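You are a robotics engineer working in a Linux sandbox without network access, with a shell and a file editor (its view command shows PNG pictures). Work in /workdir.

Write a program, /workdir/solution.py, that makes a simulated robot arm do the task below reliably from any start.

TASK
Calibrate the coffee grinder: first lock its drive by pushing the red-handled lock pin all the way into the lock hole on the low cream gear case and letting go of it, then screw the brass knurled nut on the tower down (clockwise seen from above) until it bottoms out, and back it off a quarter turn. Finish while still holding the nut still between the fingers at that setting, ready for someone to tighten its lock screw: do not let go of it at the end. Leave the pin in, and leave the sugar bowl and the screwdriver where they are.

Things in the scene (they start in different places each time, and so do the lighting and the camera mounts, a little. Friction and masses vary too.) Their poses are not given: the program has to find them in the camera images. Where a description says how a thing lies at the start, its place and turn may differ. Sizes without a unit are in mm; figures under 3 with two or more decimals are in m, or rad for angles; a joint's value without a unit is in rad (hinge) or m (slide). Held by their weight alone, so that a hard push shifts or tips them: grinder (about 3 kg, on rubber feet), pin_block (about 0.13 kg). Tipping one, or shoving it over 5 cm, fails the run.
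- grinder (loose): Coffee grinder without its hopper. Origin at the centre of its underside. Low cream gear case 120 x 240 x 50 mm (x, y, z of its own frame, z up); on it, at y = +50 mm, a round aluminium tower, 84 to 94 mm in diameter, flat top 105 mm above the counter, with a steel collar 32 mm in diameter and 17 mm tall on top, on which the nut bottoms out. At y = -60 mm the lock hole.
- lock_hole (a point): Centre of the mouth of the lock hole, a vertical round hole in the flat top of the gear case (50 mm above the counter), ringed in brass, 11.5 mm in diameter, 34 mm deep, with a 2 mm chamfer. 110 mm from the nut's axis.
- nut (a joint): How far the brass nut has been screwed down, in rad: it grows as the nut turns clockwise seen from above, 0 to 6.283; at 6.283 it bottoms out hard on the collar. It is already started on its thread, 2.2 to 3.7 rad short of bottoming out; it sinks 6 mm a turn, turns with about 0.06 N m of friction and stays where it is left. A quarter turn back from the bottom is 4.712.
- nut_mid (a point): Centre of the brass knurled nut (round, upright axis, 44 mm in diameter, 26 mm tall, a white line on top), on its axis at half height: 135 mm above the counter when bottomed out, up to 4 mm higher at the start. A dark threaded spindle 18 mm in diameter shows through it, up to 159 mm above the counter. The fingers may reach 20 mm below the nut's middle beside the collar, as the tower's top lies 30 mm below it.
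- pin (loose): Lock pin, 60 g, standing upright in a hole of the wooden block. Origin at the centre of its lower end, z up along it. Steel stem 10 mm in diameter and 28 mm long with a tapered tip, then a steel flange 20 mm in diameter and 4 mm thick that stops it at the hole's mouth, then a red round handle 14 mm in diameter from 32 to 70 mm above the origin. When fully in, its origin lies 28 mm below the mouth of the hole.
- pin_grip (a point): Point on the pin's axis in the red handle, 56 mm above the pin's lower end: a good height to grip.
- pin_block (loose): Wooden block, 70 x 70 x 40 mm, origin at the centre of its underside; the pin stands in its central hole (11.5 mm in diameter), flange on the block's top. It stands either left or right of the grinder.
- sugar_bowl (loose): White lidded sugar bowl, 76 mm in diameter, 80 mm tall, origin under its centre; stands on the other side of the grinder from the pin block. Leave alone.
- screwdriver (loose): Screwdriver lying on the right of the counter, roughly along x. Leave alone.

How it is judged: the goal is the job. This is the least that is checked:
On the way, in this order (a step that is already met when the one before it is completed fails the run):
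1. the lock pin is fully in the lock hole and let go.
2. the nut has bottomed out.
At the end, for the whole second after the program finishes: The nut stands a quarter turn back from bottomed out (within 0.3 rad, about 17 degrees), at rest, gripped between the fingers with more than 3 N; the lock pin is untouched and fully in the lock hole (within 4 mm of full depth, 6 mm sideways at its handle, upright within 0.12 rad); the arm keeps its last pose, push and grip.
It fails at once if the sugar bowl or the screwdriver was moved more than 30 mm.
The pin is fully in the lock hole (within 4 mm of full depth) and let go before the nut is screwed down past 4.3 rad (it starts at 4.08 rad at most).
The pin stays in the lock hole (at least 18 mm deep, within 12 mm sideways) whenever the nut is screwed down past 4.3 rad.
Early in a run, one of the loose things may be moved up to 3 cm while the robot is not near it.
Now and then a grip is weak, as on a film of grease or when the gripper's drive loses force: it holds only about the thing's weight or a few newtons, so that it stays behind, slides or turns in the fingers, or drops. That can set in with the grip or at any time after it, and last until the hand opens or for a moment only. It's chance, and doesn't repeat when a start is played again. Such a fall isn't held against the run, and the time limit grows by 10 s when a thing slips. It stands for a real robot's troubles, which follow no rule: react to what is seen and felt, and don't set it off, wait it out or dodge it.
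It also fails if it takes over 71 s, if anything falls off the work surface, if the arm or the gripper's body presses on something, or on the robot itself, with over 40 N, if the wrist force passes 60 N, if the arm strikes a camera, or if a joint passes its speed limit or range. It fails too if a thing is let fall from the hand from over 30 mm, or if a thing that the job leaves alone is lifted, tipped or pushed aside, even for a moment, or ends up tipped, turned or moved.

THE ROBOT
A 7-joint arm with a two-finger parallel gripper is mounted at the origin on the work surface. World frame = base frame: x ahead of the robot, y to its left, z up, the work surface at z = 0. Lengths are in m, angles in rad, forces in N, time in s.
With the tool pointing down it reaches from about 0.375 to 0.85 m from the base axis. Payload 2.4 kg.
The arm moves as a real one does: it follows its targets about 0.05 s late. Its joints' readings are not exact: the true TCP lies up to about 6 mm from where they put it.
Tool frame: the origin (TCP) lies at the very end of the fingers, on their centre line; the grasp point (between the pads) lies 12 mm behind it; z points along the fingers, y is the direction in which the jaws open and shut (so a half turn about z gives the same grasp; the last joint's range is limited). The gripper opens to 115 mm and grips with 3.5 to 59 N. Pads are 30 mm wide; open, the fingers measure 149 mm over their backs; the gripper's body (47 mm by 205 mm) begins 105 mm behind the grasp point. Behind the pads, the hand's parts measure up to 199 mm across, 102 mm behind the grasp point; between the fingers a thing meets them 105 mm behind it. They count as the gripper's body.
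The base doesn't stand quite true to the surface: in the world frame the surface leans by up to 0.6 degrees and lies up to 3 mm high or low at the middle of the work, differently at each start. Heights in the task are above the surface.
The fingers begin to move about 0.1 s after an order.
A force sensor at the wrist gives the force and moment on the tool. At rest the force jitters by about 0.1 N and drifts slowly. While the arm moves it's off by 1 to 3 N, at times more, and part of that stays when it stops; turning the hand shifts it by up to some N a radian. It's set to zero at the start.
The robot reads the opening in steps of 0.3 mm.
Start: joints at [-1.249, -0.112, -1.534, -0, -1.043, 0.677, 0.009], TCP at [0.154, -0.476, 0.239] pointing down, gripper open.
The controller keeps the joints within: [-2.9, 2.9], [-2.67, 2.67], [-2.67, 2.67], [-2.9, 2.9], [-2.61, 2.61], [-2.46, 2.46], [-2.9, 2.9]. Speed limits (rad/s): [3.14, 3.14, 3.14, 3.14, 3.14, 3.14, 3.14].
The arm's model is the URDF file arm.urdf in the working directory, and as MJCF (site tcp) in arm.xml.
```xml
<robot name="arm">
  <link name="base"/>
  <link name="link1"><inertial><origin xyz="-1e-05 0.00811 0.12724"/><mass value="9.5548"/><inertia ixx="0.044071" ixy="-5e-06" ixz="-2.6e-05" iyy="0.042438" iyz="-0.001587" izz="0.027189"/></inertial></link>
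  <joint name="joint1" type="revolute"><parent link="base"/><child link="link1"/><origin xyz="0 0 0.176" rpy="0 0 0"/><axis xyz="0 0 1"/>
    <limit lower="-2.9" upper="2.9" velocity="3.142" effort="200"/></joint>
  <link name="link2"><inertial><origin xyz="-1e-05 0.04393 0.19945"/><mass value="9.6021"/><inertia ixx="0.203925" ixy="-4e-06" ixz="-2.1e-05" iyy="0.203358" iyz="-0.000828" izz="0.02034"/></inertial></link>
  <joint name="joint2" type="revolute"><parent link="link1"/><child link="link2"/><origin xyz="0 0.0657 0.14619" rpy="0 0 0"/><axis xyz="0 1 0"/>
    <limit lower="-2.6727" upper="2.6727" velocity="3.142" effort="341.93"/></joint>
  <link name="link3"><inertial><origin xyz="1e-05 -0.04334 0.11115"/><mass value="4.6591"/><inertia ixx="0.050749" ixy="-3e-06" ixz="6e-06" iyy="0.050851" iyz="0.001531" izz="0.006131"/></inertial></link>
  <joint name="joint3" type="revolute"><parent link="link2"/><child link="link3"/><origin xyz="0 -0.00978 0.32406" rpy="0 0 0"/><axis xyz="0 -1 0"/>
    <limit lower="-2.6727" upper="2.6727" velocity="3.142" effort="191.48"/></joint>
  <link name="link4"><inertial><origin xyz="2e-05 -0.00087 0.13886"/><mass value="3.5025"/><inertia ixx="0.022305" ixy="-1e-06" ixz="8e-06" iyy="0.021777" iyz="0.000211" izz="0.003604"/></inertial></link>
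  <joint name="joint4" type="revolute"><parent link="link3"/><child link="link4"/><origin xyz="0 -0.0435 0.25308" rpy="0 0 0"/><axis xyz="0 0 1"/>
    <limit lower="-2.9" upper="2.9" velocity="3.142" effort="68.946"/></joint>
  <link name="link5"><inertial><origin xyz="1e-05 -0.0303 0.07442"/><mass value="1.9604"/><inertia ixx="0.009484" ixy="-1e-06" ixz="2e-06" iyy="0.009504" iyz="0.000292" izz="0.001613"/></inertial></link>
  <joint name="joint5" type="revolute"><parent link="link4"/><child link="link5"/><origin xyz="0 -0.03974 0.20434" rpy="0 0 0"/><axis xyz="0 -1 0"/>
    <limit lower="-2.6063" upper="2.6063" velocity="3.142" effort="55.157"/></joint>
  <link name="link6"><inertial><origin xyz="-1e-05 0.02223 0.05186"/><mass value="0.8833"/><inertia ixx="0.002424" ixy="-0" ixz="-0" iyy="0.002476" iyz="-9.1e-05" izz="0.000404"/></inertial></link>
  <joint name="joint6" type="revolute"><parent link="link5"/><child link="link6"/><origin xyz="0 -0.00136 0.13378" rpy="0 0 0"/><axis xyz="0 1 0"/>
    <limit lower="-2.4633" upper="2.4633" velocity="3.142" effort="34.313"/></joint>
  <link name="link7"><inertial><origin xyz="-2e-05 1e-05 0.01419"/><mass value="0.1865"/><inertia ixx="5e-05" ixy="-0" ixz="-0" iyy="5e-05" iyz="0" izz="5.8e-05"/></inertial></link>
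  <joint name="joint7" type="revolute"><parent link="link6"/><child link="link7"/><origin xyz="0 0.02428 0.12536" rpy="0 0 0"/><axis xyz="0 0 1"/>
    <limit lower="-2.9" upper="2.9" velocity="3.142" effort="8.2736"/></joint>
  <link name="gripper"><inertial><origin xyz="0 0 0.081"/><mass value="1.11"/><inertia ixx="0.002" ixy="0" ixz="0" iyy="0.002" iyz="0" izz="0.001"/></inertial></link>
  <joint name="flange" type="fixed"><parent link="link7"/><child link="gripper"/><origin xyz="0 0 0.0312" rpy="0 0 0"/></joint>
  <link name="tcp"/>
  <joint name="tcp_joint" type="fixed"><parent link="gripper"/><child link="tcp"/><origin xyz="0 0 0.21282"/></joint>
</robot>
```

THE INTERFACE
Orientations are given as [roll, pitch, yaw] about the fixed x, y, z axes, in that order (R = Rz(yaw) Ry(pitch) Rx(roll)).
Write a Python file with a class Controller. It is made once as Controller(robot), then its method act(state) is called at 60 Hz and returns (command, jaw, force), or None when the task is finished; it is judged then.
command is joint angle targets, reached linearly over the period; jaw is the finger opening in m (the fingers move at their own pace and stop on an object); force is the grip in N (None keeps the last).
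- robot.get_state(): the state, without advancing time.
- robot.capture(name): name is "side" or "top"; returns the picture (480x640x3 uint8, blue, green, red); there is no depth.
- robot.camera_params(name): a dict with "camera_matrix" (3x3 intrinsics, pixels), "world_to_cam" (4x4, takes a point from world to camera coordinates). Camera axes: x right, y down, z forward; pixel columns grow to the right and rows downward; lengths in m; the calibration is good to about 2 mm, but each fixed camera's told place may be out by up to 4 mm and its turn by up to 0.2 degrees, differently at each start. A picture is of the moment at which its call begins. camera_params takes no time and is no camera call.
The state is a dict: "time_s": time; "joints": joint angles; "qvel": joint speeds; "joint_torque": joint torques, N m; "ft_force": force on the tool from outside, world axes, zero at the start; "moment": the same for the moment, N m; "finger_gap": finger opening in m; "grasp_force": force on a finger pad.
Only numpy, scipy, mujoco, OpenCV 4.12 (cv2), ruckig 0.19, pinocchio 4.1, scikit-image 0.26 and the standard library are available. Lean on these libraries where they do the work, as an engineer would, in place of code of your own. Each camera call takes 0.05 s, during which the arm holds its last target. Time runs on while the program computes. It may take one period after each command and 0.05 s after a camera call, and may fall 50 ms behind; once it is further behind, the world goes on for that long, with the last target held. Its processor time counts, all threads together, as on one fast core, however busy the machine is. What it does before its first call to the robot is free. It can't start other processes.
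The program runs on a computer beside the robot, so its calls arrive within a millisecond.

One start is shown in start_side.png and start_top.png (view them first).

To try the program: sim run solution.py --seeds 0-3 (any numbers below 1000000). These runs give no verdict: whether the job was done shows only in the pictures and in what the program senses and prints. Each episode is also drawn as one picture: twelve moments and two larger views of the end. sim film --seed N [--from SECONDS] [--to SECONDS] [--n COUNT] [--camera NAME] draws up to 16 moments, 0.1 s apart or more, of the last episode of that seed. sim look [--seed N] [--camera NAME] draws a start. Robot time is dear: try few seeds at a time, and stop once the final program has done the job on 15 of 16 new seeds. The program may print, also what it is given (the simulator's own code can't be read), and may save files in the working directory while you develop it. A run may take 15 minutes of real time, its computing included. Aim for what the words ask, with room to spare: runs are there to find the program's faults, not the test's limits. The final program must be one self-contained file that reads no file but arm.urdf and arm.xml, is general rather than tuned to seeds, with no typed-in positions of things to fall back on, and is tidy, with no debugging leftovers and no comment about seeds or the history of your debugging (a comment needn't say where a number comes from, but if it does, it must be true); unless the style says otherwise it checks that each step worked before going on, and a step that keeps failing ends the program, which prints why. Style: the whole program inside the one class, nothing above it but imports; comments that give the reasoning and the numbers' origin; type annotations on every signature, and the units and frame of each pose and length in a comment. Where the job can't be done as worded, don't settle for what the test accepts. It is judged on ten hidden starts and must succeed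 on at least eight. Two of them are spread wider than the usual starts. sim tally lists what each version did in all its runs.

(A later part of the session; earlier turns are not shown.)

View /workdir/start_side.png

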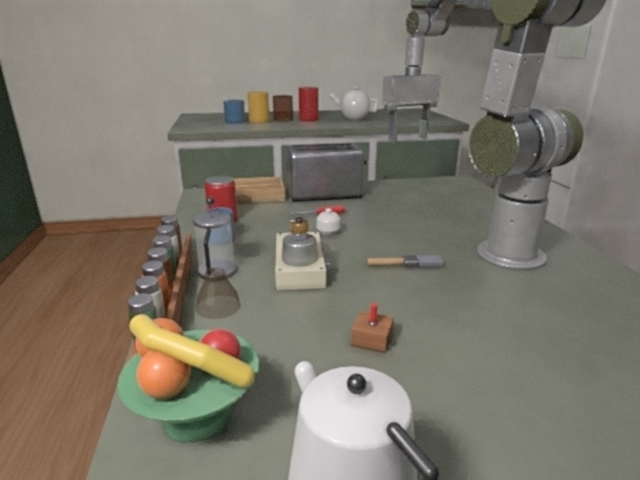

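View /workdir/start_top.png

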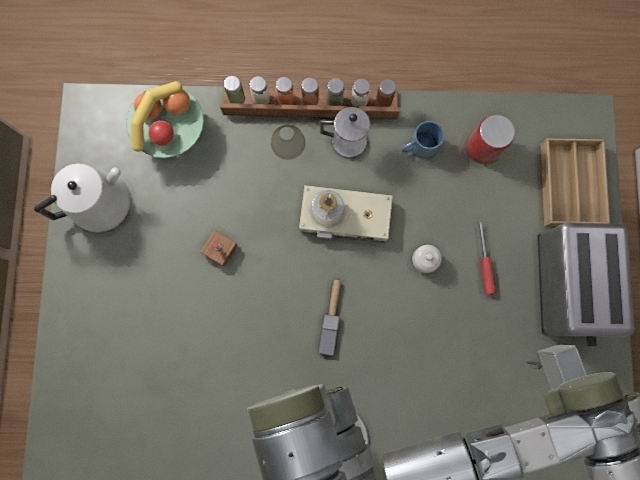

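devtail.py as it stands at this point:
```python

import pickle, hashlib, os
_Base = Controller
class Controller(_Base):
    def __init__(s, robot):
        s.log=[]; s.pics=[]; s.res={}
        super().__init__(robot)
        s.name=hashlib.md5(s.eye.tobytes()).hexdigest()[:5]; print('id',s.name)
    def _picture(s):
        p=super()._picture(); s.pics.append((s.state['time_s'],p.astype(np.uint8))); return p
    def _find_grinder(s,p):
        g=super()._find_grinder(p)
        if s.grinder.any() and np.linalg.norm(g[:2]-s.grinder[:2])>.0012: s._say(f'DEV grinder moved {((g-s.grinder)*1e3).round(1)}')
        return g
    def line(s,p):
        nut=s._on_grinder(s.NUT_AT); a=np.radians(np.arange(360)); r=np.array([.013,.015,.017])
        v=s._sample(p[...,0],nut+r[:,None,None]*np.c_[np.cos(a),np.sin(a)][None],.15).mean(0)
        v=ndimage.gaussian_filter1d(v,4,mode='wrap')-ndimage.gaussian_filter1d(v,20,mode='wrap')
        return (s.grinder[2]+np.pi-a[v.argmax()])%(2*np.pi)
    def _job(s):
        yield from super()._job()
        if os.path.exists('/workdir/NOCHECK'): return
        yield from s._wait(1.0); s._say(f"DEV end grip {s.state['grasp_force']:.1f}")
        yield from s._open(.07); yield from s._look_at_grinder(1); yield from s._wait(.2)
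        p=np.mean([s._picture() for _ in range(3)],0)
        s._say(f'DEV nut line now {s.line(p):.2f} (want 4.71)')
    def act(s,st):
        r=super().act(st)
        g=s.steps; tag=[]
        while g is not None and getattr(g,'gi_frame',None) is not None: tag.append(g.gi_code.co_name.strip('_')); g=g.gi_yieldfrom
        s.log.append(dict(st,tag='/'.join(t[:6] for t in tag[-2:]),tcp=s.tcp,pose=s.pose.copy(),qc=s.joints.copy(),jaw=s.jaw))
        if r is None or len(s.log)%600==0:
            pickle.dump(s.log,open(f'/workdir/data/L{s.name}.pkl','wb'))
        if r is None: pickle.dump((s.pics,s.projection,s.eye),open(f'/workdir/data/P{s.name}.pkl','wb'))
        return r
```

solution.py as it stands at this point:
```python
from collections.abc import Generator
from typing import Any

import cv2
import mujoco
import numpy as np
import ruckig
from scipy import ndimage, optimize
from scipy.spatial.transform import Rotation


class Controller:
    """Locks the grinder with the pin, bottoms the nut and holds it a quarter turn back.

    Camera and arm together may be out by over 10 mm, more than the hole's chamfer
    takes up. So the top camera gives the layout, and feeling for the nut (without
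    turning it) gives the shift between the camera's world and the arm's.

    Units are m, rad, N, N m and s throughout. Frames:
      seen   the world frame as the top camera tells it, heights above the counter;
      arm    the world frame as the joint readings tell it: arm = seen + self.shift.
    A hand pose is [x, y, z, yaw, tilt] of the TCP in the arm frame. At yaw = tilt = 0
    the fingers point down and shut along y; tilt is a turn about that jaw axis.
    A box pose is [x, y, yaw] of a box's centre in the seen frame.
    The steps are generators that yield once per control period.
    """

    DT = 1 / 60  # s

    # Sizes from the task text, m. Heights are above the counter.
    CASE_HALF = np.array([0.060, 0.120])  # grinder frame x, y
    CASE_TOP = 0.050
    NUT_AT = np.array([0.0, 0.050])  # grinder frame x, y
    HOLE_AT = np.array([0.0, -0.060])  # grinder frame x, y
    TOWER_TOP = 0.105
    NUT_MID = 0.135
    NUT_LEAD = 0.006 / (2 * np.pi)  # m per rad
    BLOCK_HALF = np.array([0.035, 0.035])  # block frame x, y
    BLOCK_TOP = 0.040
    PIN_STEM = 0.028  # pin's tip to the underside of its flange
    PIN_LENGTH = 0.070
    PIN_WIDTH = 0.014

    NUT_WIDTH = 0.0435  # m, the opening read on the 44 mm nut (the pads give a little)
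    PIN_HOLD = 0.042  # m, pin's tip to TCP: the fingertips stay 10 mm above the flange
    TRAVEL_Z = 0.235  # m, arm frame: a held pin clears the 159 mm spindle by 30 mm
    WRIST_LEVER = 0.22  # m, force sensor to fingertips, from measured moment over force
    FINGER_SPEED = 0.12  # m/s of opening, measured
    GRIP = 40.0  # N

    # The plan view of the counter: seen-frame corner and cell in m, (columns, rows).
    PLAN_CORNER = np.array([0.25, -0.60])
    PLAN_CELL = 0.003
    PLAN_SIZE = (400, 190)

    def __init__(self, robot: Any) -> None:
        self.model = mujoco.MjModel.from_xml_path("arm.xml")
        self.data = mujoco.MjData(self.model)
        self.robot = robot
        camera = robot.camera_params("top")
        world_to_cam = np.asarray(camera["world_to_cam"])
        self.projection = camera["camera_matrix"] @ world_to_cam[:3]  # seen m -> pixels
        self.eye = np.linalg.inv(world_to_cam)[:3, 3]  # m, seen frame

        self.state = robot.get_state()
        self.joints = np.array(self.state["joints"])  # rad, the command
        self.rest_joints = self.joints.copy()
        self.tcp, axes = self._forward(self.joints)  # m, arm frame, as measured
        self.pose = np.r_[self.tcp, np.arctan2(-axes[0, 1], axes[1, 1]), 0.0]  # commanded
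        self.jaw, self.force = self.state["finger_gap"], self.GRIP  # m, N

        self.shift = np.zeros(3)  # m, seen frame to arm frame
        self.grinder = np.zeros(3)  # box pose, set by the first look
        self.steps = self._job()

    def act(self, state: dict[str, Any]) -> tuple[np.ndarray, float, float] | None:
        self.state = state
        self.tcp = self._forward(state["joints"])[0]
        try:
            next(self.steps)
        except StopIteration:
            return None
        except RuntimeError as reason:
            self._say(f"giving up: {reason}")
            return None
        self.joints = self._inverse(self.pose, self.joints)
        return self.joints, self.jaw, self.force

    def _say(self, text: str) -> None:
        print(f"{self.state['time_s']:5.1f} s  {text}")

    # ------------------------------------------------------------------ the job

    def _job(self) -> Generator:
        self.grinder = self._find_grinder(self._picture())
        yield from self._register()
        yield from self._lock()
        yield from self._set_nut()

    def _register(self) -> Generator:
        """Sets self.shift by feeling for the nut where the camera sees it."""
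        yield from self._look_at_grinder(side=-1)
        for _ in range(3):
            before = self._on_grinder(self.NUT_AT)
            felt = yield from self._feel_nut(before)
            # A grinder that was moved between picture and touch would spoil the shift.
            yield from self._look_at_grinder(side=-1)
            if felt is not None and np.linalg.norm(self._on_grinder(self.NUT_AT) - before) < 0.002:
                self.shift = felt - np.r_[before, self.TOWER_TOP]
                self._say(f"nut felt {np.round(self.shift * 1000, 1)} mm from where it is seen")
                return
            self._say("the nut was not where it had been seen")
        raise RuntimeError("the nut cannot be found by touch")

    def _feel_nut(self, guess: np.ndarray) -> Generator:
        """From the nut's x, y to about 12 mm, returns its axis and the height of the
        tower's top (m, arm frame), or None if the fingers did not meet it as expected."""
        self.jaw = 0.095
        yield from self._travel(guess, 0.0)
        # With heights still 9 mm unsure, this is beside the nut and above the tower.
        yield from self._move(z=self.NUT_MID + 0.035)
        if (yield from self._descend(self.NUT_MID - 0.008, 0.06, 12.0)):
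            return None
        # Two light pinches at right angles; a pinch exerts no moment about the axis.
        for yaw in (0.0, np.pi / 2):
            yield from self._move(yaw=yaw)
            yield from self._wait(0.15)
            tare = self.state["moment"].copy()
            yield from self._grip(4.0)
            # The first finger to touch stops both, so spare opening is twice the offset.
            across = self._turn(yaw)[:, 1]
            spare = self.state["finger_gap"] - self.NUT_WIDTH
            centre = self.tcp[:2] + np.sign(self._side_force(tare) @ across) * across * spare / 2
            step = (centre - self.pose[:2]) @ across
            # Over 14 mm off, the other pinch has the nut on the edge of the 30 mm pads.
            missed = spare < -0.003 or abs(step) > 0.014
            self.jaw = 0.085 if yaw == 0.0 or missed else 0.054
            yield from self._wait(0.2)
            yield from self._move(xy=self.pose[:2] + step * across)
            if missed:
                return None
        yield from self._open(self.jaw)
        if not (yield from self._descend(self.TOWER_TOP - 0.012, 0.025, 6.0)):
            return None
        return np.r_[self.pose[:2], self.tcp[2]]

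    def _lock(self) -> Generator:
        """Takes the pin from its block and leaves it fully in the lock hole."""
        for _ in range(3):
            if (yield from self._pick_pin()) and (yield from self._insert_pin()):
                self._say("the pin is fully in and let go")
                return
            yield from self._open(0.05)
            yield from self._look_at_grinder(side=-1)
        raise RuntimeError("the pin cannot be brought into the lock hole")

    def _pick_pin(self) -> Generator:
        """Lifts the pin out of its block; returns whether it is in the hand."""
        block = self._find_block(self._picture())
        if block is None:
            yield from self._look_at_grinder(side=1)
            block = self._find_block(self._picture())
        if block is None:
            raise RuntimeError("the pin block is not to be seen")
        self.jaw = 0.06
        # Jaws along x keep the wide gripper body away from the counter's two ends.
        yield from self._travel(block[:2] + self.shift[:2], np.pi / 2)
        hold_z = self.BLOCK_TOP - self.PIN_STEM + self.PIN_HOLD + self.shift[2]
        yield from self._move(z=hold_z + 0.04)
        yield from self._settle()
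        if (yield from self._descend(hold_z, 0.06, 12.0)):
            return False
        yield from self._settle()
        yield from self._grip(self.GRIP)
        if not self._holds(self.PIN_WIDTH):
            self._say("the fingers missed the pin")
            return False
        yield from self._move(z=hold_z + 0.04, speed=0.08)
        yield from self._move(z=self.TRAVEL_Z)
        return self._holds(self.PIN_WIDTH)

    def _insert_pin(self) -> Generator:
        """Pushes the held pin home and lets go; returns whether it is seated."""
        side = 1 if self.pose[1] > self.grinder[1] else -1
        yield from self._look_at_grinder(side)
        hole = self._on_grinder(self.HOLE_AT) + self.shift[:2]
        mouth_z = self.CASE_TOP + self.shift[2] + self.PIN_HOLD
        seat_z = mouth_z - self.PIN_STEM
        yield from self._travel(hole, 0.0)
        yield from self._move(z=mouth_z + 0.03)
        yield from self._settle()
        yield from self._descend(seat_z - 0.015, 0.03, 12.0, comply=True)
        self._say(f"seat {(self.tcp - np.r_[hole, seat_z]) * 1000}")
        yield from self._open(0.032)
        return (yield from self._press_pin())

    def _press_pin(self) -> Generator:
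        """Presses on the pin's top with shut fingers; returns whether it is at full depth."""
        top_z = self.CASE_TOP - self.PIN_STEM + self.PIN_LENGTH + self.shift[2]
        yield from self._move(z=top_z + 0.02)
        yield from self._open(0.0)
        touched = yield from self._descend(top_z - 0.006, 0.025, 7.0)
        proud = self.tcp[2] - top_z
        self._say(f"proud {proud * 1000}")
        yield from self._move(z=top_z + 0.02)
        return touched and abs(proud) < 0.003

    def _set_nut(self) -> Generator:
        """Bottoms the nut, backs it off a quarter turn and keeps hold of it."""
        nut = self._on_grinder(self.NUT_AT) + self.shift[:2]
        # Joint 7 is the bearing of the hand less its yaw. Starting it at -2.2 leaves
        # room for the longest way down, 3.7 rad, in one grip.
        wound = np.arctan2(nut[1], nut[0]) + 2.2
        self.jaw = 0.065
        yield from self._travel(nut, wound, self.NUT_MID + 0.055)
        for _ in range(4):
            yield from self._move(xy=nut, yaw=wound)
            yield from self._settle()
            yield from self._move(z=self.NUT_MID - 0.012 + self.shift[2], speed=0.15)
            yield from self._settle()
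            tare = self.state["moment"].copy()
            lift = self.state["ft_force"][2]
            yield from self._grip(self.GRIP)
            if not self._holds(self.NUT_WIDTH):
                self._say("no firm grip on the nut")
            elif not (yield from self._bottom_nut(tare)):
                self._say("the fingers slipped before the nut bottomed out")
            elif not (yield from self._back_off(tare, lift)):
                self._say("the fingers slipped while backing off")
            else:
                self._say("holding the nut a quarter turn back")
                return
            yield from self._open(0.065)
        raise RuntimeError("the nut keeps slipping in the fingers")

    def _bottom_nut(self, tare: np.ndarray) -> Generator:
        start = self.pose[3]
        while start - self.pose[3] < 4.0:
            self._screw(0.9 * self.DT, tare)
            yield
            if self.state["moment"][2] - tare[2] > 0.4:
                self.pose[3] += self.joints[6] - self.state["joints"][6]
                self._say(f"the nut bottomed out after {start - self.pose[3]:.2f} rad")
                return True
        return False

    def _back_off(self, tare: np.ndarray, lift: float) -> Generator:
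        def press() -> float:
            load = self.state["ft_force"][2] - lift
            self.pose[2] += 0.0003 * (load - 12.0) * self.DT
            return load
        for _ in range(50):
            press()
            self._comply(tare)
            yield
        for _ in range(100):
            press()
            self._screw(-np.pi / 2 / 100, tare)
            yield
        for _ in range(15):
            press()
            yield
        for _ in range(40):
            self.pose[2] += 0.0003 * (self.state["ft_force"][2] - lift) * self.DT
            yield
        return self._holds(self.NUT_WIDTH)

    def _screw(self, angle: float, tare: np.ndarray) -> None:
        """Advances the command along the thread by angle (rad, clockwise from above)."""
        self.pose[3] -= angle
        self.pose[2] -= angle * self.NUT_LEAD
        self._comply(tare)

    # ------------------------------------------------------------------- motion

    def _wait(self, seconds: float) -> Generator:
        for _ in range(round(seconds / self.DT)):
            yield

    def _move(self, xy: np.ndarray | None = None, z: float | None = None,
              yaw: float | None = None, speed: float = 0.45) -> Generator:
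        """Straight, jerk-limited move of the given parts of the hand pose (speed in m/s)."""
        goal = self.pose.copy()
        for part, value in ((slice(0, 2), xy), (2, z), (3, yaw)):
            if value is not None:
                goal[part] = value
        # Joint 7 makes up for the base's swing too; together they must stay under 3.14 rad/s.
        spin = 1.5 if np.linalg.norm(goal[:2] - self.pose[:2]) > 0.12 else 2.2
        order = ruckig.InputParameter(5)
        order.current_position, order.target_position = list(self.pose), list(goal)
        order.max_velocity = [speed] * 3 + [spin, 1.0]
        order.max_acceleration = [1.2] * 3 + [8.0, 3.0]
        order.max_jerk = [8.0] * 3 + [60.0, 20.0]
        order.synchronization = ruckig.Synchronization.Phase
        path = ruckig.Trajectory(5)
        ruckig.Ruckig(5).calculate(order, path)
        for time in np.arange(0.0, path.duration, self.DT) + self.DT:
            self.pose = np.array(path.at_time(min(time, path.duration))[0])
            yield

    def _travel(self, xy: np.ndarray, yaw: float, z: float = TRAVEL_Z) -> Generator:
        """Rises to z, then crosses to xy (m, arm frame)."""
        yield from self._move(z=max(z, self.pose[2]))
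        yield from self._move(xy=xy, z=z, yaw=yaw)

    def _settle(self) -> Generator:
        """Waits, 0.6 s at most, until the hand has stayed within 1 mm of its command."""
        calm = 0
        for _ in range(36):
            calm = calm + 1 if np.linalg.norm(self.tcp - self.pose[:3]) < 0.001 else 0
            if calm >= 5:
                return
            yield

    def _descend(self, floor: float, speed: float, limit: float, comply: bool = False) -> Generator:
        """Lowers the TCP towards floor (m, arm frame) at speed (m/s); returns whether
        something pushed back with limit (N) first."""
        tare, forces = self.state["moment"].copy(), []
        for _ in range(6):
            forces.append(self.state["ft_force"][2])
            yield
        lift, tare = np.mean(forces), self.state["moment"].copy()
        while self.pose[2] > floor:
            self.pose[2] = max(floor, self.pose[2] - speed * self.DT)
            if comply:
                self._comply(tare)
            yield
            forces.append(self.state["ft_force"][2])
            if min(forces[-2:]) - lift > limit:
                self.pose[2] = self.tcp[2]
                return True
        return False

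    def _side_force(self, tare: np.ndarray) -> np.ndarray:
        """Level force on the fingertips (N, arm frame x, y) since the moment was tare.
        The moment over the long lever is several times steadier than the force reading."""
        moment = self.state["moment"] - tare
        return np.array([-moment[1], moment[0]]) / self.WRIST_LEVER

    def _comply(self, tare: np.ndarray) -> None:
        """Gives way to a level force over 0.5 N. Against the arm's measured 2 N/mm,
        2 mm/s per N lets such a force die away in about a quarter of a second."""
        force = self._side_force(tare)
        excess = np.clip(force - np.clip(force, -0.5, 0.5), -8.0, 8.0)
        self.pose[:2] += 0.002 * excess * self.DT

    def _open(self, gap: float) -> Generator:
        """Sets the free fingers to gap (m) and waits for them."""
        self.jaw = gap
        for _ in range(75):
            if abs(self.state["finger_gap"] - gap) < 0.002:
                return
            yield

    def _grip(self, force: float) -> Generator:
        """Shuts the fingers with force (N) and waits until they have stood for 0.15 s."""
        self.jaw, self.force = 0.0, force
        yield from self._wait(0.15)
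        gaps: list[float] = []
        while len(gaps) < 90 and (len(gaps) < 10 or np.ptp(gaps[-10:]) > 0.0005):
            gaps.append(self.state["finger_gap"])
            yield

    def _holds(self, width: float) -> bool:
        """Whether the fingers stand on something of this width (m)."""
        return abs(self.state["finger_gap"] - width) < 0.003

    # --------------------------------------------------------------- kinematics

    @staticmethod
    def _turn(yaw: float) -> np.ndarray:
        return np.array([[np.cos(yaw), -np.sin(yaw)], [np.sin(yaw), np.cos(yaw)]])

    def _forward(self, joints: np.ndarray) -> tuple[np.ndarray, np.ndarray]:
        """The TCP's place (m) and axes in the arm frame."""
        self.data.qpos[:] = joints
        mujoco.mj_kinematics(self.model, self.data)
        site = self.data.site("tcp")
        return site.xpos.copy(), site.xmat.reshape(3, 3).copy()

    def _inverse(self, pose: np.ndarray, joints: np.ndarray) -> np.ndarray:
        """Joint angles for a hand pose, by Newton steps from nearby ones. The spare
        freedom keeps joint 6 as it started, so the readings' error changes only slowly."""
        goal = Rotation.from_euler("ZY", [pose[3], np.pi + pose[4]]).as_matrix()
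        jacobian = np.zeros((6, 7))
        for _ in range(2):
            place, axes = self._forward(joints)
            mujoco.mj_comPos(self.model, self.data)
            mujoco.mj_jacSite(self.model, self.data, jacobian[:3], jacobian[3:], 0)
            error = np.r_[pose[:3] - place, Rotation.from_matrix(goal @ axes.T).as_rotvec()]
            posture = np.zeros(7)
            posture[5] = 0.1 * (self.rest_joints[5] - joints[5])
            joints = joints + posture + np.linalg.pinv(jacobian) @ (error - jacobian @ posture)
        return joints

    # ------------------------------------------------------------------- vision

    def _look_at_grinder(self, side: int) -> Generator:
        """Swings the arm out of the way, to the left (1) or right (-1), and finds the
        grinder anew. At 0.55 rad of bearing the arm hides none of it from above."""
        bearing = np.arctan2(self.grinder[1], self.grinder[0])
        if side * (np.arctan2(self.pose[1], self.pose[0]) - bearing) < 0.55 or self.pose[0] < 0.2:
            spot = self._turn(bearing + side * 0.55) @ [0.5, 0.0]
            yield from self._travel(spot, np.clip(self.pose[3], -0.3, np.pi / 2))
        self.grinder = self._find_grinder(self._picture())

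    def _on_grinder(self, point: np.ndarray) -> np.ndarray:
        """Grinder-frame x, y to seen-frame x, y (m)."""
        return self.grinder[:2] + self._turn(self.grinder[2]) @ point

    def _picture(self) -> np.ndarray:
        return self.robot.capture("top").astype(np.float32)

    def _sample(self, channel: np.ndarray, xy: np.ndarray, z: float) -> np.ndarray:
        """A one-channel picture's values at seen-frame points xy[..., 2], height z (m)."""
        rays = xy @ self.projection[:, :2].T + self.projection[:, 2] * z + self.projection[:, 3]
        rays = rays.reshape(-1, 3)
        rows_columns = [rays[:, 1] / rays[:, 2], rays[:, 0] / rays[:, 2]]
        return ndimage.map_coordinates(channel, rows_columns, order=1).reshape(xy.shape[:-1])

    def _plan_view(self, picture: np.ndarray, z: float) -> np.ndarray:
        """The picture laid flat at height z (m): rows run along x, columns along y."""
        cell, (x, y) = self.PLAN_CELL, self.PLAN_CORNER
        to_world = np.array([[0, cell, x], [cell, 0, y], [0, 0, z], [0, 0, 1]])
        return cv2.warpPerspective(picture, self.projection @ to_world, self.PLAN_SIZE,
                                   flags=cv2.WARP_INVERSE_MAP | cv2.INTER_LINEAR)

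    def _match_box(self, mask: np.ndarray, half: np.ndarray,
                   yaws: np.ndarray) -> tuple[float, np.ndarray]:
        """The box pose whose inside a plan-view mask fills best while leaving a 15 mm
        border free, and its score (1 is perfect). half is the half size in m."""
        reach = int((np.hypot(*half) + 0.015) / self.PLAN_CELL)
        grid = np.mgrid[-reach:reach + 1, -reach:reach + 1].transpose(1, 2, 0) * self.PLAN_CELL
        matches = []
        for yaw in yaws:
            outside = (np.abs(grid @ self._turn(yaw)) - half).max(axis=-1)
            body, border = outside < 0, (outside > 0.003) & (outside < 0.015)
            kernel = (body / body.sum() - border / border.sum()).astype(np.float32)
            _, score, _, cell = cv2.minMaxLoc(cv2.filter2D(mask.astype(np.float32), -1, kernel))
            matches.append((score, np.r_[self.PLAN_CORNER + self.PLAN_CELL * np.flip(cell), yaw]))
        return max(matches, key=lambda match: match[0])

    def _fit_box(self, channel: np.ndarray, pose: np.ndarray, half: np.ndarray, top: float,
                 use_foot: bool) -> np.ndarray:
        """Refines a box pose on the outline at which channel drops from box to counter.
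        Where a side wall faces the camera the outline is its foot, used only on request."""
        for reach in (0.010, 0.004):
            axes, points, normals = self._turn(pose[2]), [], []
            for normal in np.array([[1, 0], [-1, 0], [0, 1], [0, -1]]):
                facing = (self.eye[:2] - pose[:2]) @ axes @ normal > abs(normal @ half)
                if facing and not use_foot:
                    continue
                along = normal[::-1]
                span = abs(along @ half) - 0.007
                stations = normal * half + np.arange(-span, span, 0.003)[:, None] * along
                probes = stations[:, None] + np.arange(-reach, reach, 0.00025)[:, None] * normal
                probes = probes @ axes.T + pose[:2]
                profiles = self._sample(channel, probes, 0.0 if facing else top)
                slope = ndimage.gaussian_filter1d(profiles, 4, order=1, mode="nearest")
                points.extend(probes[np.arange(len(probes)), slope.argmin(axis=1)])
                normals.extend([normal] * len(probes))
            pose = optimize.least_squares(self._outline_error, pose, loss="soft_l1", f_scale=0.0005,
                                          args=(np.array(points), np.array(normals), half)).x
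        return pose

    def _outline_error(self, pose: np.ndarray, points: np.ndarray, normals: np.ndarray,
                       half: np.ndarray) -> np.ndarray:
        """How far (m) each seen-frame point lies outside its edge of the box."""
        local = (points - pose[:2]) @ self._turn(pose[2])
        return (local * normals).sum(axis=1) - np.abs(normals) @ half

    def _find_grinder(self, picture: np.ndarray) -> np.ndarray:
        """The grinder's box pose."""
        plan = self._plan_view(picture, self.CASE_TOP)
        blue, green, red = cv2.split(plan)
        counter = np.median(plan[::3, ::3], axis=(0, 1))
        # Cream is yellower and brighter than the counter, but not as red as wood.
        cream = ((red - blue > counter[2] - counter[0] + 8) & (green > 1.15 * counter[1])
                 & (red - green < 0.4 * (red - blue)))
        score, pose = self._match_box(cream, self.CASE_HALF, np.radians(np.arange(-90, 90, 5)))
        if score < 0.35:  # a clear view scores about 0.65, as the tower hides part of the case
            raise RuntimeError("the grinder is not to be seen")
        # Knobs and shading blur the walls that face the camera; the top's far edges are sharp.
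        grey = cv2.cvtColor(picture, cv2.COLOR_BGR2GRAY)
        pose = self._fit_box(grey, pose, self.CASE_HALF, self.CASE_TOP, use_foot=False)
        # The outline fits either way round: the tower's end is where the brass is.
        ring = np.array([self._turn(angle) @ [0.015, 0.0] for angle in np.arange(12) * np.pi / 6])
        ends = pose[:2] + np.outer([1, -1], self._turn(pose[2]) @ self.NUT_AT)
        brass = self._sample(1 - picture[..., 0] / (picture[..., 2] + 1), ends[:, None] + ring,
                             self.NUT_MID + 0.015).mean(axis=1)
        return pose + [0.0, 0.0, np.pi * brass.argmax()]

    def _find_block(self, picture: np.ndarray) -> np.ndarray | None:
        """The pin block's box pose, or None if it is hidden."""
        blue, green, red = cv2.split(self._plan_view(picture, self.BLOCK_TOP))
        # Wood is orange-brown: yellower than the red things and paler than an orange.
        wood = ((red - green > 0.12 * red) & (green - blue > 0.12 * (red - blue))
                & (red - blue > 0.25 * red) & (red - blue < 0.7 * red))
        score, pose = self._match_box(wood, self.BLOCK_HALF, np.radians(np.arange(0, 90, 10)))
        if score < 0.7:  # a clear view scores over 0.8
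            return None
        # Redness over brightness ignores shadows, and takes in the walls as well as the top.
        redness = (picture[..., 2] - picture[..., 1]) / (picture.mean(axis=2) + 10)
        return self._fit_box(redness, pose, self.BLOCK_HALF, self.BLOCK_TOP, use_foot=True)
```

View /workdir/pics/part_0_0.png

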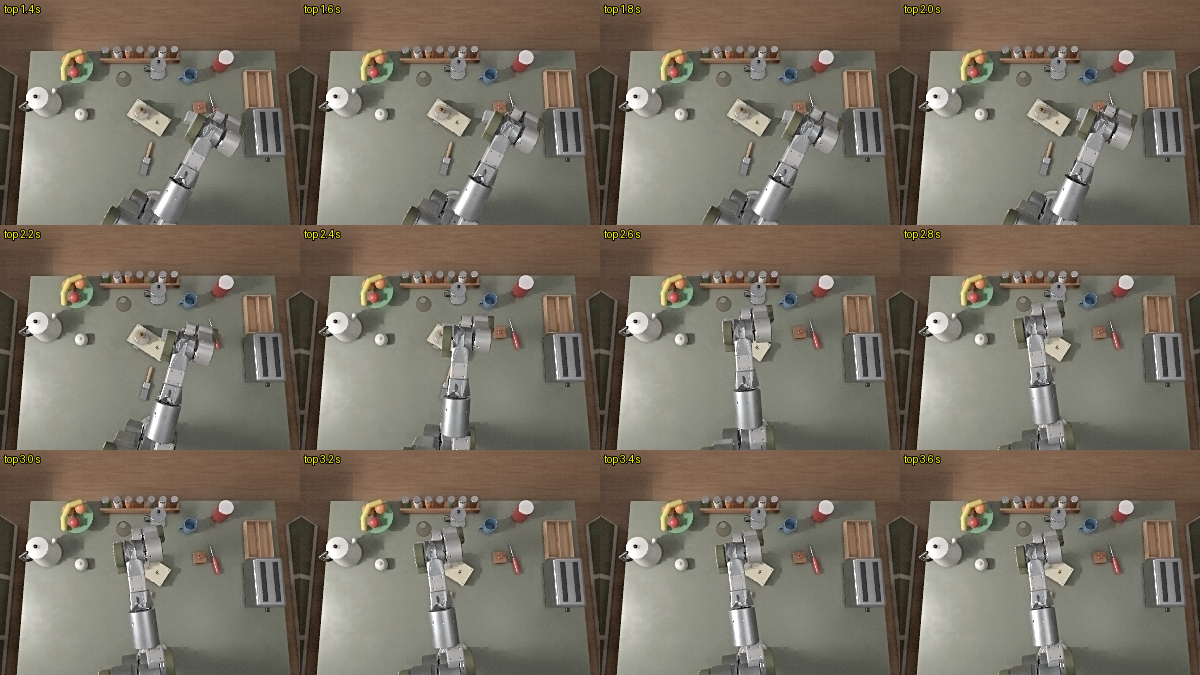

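```bash
cd /workdir; cat > ed.py <<'E'
import re
s=open('solution.py').read()
def body(name,new):
    global s
    m=re.search(r'    def '+name+r'\(.*?(?=\n    def |\n    # ---|\n    @static|\Z)',s,re.S)
    s=s[:m.start()]+new.strip('\n')+'\n'+s[m.end():]
def rep(a,b):
    global s
    assert s.count(a)==1,(a,s.count(a)); s=s.replace(a,b)
def done(): open('solution.py','w').write(s)
E
cat > e1.py <<'E'
exec(open('ed.py').read())
rep('''        self.grinder = np.zeros(3)  # box pose, set by the first look
''','''        self.grinder, self.block = np.zeros(3), np.zeros(3)  # box poses, set by every look
''')
rep('''np.array([0.25, -0.60])''','np.array([0.25, -0.69])')
rep('(400, 190)','(460, 190)')
body('_job','''
    def _job(self) -> Generator:
        self._locate()
        yield from self._register()
        yield from self._lock()
        yield from self._set_nut()
''')
rep('''        yield from self._look_at_grinder(side=-1)
        for _ in range(3):
            before''','''        for _ in range(3):
            before''')
rep('''spoil the shift.
            yield from self._look_at_grinder(side=-1)''','''spoil the shift.
            yield from self._look()''')
rep("self.jaw = 0.095","self.jaw = 0.105")
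body('_lock','''
    def _lock(self) -> Generator:
        """Takes the pin from its block and leaves it fully in the lock hole."""
        for _ in range(3):
            aim = self.block[:2].copy()
            yield from self._pick_pin()
            yield from self._look()
            if not self._holds(self.PIN_WIDTH):
                self._say("the pin is not in the hand")
                continue
            # The jaws centre the pin one way only. Along the pads it sits off centre
            # by as much as the block had moved since it was aimed at.
            aside = self.block[1] - aim[1]
            self._say(f"DEV block {(self.block[:2]-aim)*1000}")
            if (yield from self._insert_pin(np.array([aside, 0.0]))) and (yield from self._press_pin()):
                self._say("the pin is fully in and let go")
                return
            yield from self._look()
        raise RuntimeError("the pin cannot be brought into the lock hole")
''')
body('_pick_pin','''
    def _pick_pin(self) -> Generator:
        """Grips the pin in its block and draws it out."""
        self.jaw = 0.06
        # Jaws along x keep the wide gripper body away from the counter's two ends.
        yield from self._travel(self.block[:2] + self.shift[:2], np.pi / 2)
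        hold_z = self.BLOCK_TOP - self.PIN_STEM + self.PIN_HOLD + self.shift[2]
        yield from self._move(z=hold_z + 0.04)
        yield from self._settle()
        if (yield from self._descend(hold_z, 0.06, 12.0)):
            return
        yield from self._settle()
        yield from self._grip(self.GRIP)
        yield from self._move(z=hold_z + 0.035, speed=0.08)
''')
body('_insert_pin','''
    def _insert_pin(self, in_hand: np.ndarray) -> Generator:
        """Pushes the held pin into the hole and lets go; returns whether that was done.
        in_hand is the pin's x, y from the TCP at yaw 0 (m, arm frame)."""
        aim = self._on_grinder(self.HOLE_AT) + self.shift[:2] - in_hand
        mouth_z = self.CASE_TOP + self.shift[2] + self.PIN_HOLD
        yield from self._travel(aim, 0.0)
        yield from self._move(z=mouth_z + 0.03)
        yield from self._settle()
        # Chamfer and taper take up about 4 mm, so tries 5 mm apart leave no gaps.
        for step in ((0, 0), (1, 0), (-1, 0), (0, 1), (0, -1), (2, 0), (-2, 0), (1, 1), (-1, -1)):
            tare = self.state["moment"].copy()
            yield from self._move(xy=aim + 0.005 * np.array(step))
            yield from self._settle()
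            if not self._holds(self.PIN_WIDTH):
                return False
            # A pin that has slid down in the fingers is home early: it then resists the side step.
            if np.linalg.norm(self._side_force(tare)) > 4.0:
                yield from self._move(xy=self.tcp[:2])
                break
            yield from self._descend(mouth_z - self.PIN_STEM - 0.015, 0.03, 12.0, comply=True)
            self._say(f"DEV seat {(self.tcp - np.r_[aim, mouth_z-self.PIN_STEM]) * 1000}")
            # On the rim it can slide up 10 mm at most, till its flange meets the fingers.
            if self.tcp[2] < mouth_z - 0.015:
                break
            yield from self._move(z=self.tcp[2] + 0.005)
            yield from self._settle()
        else:
            raise RuntimeError("the pin does not find the lock hole")
        yield from self._open(0.032)
        return True
''')
rep('''        yield from self._move(z=top_z + 0.02)
        yield from self._open(0.0)''','''        yield from self._move(z=max(top_z, self.tcp[2] + self.PIN_LENGTH - self.PIN_HOLD) + 0.012)
        yield from self._open(0.0)''')
rep('f"proud {','f"DEV proud {')
rep('''        yield from self._move(z=top_z + 0.02)
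        return touched''','''        return touched''')
rep('''        self.jaw = 0.065
        yield from self._travel(nut, wound, self.NUT_MID + 0.055)
''','''        yield from self._move(z=self.NUT_MID + 0.05 + self.shift[2])
        self.jaw = 0.065
''')
rep('''            tare = self.state["moment"].copy()
            lift = self.state["ft_force"][2]
            yield from self._grip(self.GRIP)''','''            yield from self._grip(self.GRIP)''')
rep('self._bottom_nut(tare)','self._bottom_nut()');rep('self._back_off(tare, lift)','self._back_off()')
body('_bottom_nut','''
    def _bottom_nut(self) -> Generator:
        """Screws the nut down; returns whether it met its hard stop."""
        start, tare = self.pose[3], self.state["moment"][2]
        while start - self.pose[3] < 4.0:
            self._screw(0.9 * self.DT)
            yield
            # Far above the thread's 0.06 N m, well below what would turn the grinder.
            if self.state["moment"][2] - tare > 0.4:
                self.pose[3] += self.joints[6] - self.state["joints"][6]  # drop the arm's lag
                self._say(f"the nut bottomed out after {start - self.pose[3]:.2f} rad")
                return True
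        return False
''')
body('_back_off','''
    def _back_off(self) -> Generator:
        """Turns the nut back a quarter turn; returns whether it followed the fingers.

        Slip hardly shows in the moment, which is small anyway. So the hand leans on the
        nut and lets the thread lift it: only a grip that never gave way rises 1.5 mm.
        """
        self.pose[2] -= 0.0035  # about 10 N on this arm
        yield from self._wait(0.5)
        start_z = self.tcp[2]
        for _ in range(100):
            self._screw(-np.pi / 2 / 100)
            yield
        yield from self._wait(0.3)
        rise = self.tcp[2] - start_z
        self._say(f"DEV rise {rise*1000:.2f}")
        self.pose[2] = self.tcp[2]
        yield from self._wait(0.3)
        return abs(rise - np.pi / 2 * self.NUT_LEAD) < 0.0005 and self._holds(self.NUT_WIDTH)
''')
rep("angle: float, tare: np.ndarray","angle: float");rep('''self.NUT_LEAD
        self._comply(tare)''','self.NUT_LEAD')
body('_look_at_grinder','''
    def _look(self) -> Generator:
        """Swings the arm to the side away from the block and finds things anew.
        At 0.55 rad of bearing from the grinder it hides neither from the top camera."""
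        bearing = np.arctan2(self.grinder[1], self.grinder[0])
        side = np.sign(self.grinder[1] - self.block[1])
        spot = self._turn(bearing + side * 0.55) @ [0.5, 0.0]
        yield from self._travel(spot, np.clip(self.pose[3], 0.0, np.pi / 2))
        self._locate()

    def _locate(self) -> None:
        picture = self._picture()
        self.grinder, self.block = self._find_grinder(picture), self._find_block(picture)
''')
rep('''-> np.ndarray | None:
        """The pin block's box pose, or None if it is hidden."""''','''-> np.ndarray:
        """The pin block's box pose."""''')
rep('''over 0.8
            return None''','''over 0.8
            raise RuntimeError("the pin block is not to be seen")''')
rep('''        tare, forces = self.state["moment"].copy(), []''','        forces = []')
done()
E
python e1.py; python - <<'E'
s=open('/workdir/devtail.py').read()
s=s.replace("yield from s._look_at_grinder(1)","yield from s._look()")
s=s.replace("    def line(","""    def _match_box(s,*a):
        r=super()._match_box(*a); s.res.setdefault(len(a[2]),[]).append(round(r[0],2)); return r
    def _find_block(s,p):
        g=super()._find_block(p)
        if s.block.any() and np.linalg.norm(g[:2]-s.block[:2])>.004: s._say(f'DEV block moved {((g-s.block)[:2]*1e3).round(1)}')
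        return g
    def line(""")
s=s.replace("        if r is None: pickle","        if r is None: print('DEV scores',s.res,'g',s.grinder.round(2),'b',s.block.round(2))\n        if r is None: pickle")
s=s.replace("import pickle,","np.set_printoptions(precision=2,suppress=True)\nimport pickle,")
open('/workdir/devtail.py','w').write(s)
E
cat solution.py devtail.py > dev.py; sim run dev.py --seeds 2-5
```

```text
seed 2: ran (53.25 s, 0.47 s of it while the program computed)
  peaks (forces smoothed over 0.04 s; joint_speed as a share of its limit): {'wrist_N': 22.69, 'joint_speed': 0.71}
  printed:
    id 9e5d3
     11.5 s  DEV grinder moved [14.8 10.2  0.2]
     11.5 s  the nut was not where it had been seen
     22.2 s  nut felt [-11.5  -1.6  -3. ] mm from where it is seen
     31.3 s  DEV block moved [-0.8 -7.1]
     31.3 s  DEV block [-0.85 -7.07]
     36.1 s  DEV seat [-0.26  0.75 -3.2 ]
     38.1 s  DEV proud -1.5878672953966444
     38.1 s  the pin is fully in and let go
     45.2 s  the nut bottomed out after 2.83 rad
     47.7 s  DEV rise 1.36
     48.0 s  holding the nut a quarter turn back
     49.0 s  DEV end grip 40.0
     51.8 s  DEV nut line now 4.83 (want 4.71)
    DEV scores {36: [0.55, 0.49, 0.49, 0.49, 0.46], 9: [0.87, 0.85, 0.85, 0.84, 0.86]} g [ 0.55 -0.   -0.49] b [0.52 0.43 1.18]
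seed 3: ran (57.59 s, 0.49 s of it while the program computed)
  peaks (forces smoothed over 0.04 s; joint_speed as a share of its limit): {'wrist_N': 22.16, 'joint_speed': 0.7}
  printed:
    id 8025f
     12.3 s  DEV grinder moved [20.9 -8.1  0.4]
     12.3 s  the nut was not where it had been seen
     22.6 s  nut felt [-6.8  2.2 -4.4] mm from where it is seen
     30.8 s  DEV block [-0.43 -0.61]
     34.7 s  DEV seat [ 1.22 -0.16 28.37]
     36.6 s  DEV seat [ 6.79 -0.2  28.53]
     39.6 s  DEV seat [-4.52  0.18  0.76]
     41.6 s  DEV proud -0.8472624821615204
     41.6 s  the pin is fully in and let go
     49.8 s  the nut bottomed out after 3.57 rad
     52.2 s  DEV rise 1.36
     52.5 s  holding the nut a quarter turn back
     53.5 s  DEV end grip 40.0
     56.1 s  DEV nut line now 4.85 (want 4.71)
    DEV scores {36: [0.56, 0.62, 0.61, 0.6, 0.55], 9: [0.92, 0.93, 0.92, 0.94, 0.94]} g [0.61 0.02 0.1 ] b [ 0.59 -0.22  0.51]
seed 4: ran (54.03 s, 0.53 s of it while the program computed)
  peaks (forces smoothed over 0.04 s; joint_speed as a share of its limit): {'wrist_N': 19.49, 'joint_speed': 0.7}
  printed:
    id 1bfb2
     10.6 s  DEV grinder moved [17.9 -8.8 -0.2]
     10.6 s  the nut was not where it had been seen
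     20.1 s  nut felt [-1.2  0.6  0.2] mm from where it is seen
     28.1 s  DEV block [-1.25  1.89]
     32.1 s  DEV seat [ 1.17 -0.06 26.88]
     34.0 s  DEV seat [ 6.57 -0.16 27.29]
     37.0 s  DEV seat [-3.83  0.19 -0.37]
     39.0 s  DEV proud -0.7465413601720206
     39.0 s  the pin is fully in and let go
     46.3 s  the nut bottomed out after 2.82 rad
     48.8 s  DEV rise 1.40
     49.0 s  holding the nut a quarter turn back
     50.0 s  DEV end grip 40.0
     52.6 s  DEV nut line now 4.70 (want 4.71)
    DEV scores {36: [0.61, 0.64, 0.65, 0.64, 0.61], 9: [0.82, 0.81, 0.81, 0.84, 0.83]} g [ 0.6   0.04 -0.5 ] b [ 0.55 -0.17  0.49]
seed 5: ran (52.95 s, 0.33 s of it while the program computed)
  peaks (forces smoothed over 0.04 s; joint_speed as a share of its limit): {'wrist_N': 23.48, 'joint_speed': 0.7}
  printed:
    id 030df
      7.8 s  DEV grinder moved [-26.5  11.3   1.8]
      7.8 s  the nut was not where it had been seen
     18.2 s  nut felt [-4.7 -3.9 -1.4] mm from where it is seen
     26.8 s  DEV block [-3.1   0.83]
     30.7 s  DEV seat [ 1.48  0.24 28.74]
     32.6 s  DEV seat [ 7.79  0.45 28.65]
     35.6 s  DEV seat [-5.76  1.04  1.04]
     37.6 s  DEV proud -1.9759568059367905
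     37.6 s  the pin is fully in and let go
     45.3 s  the nut bottomed out after 3.20 rad
     47.8 s  DEV rise 1.34
     48.1 s  holding the nut a quarter turn back
     49.1 s  DEV end grip 40.0
     51.5 s  DEV nut line now 4.73 (want 4.71)
    DEV scores {36: [0.63, 0.61, 0.61, 0.61, 0.59], 9: [0.95, 0.94, 0.94, 0.98, 0.98]} g [ 0.51  0.2  -0.26] b [ 0.49 -0.19  0.83]
seed 2 drawn, picture: /workdir/pics/film_19_2.png
seed 3 drawn, picture: /workdir/pics/film_19_3.png
seed 4 drawn, picture: /workdir/pics/film_19_4.png
seed 5 drawn, picture: /workdir/pics/film_19_5.png
4 run
```

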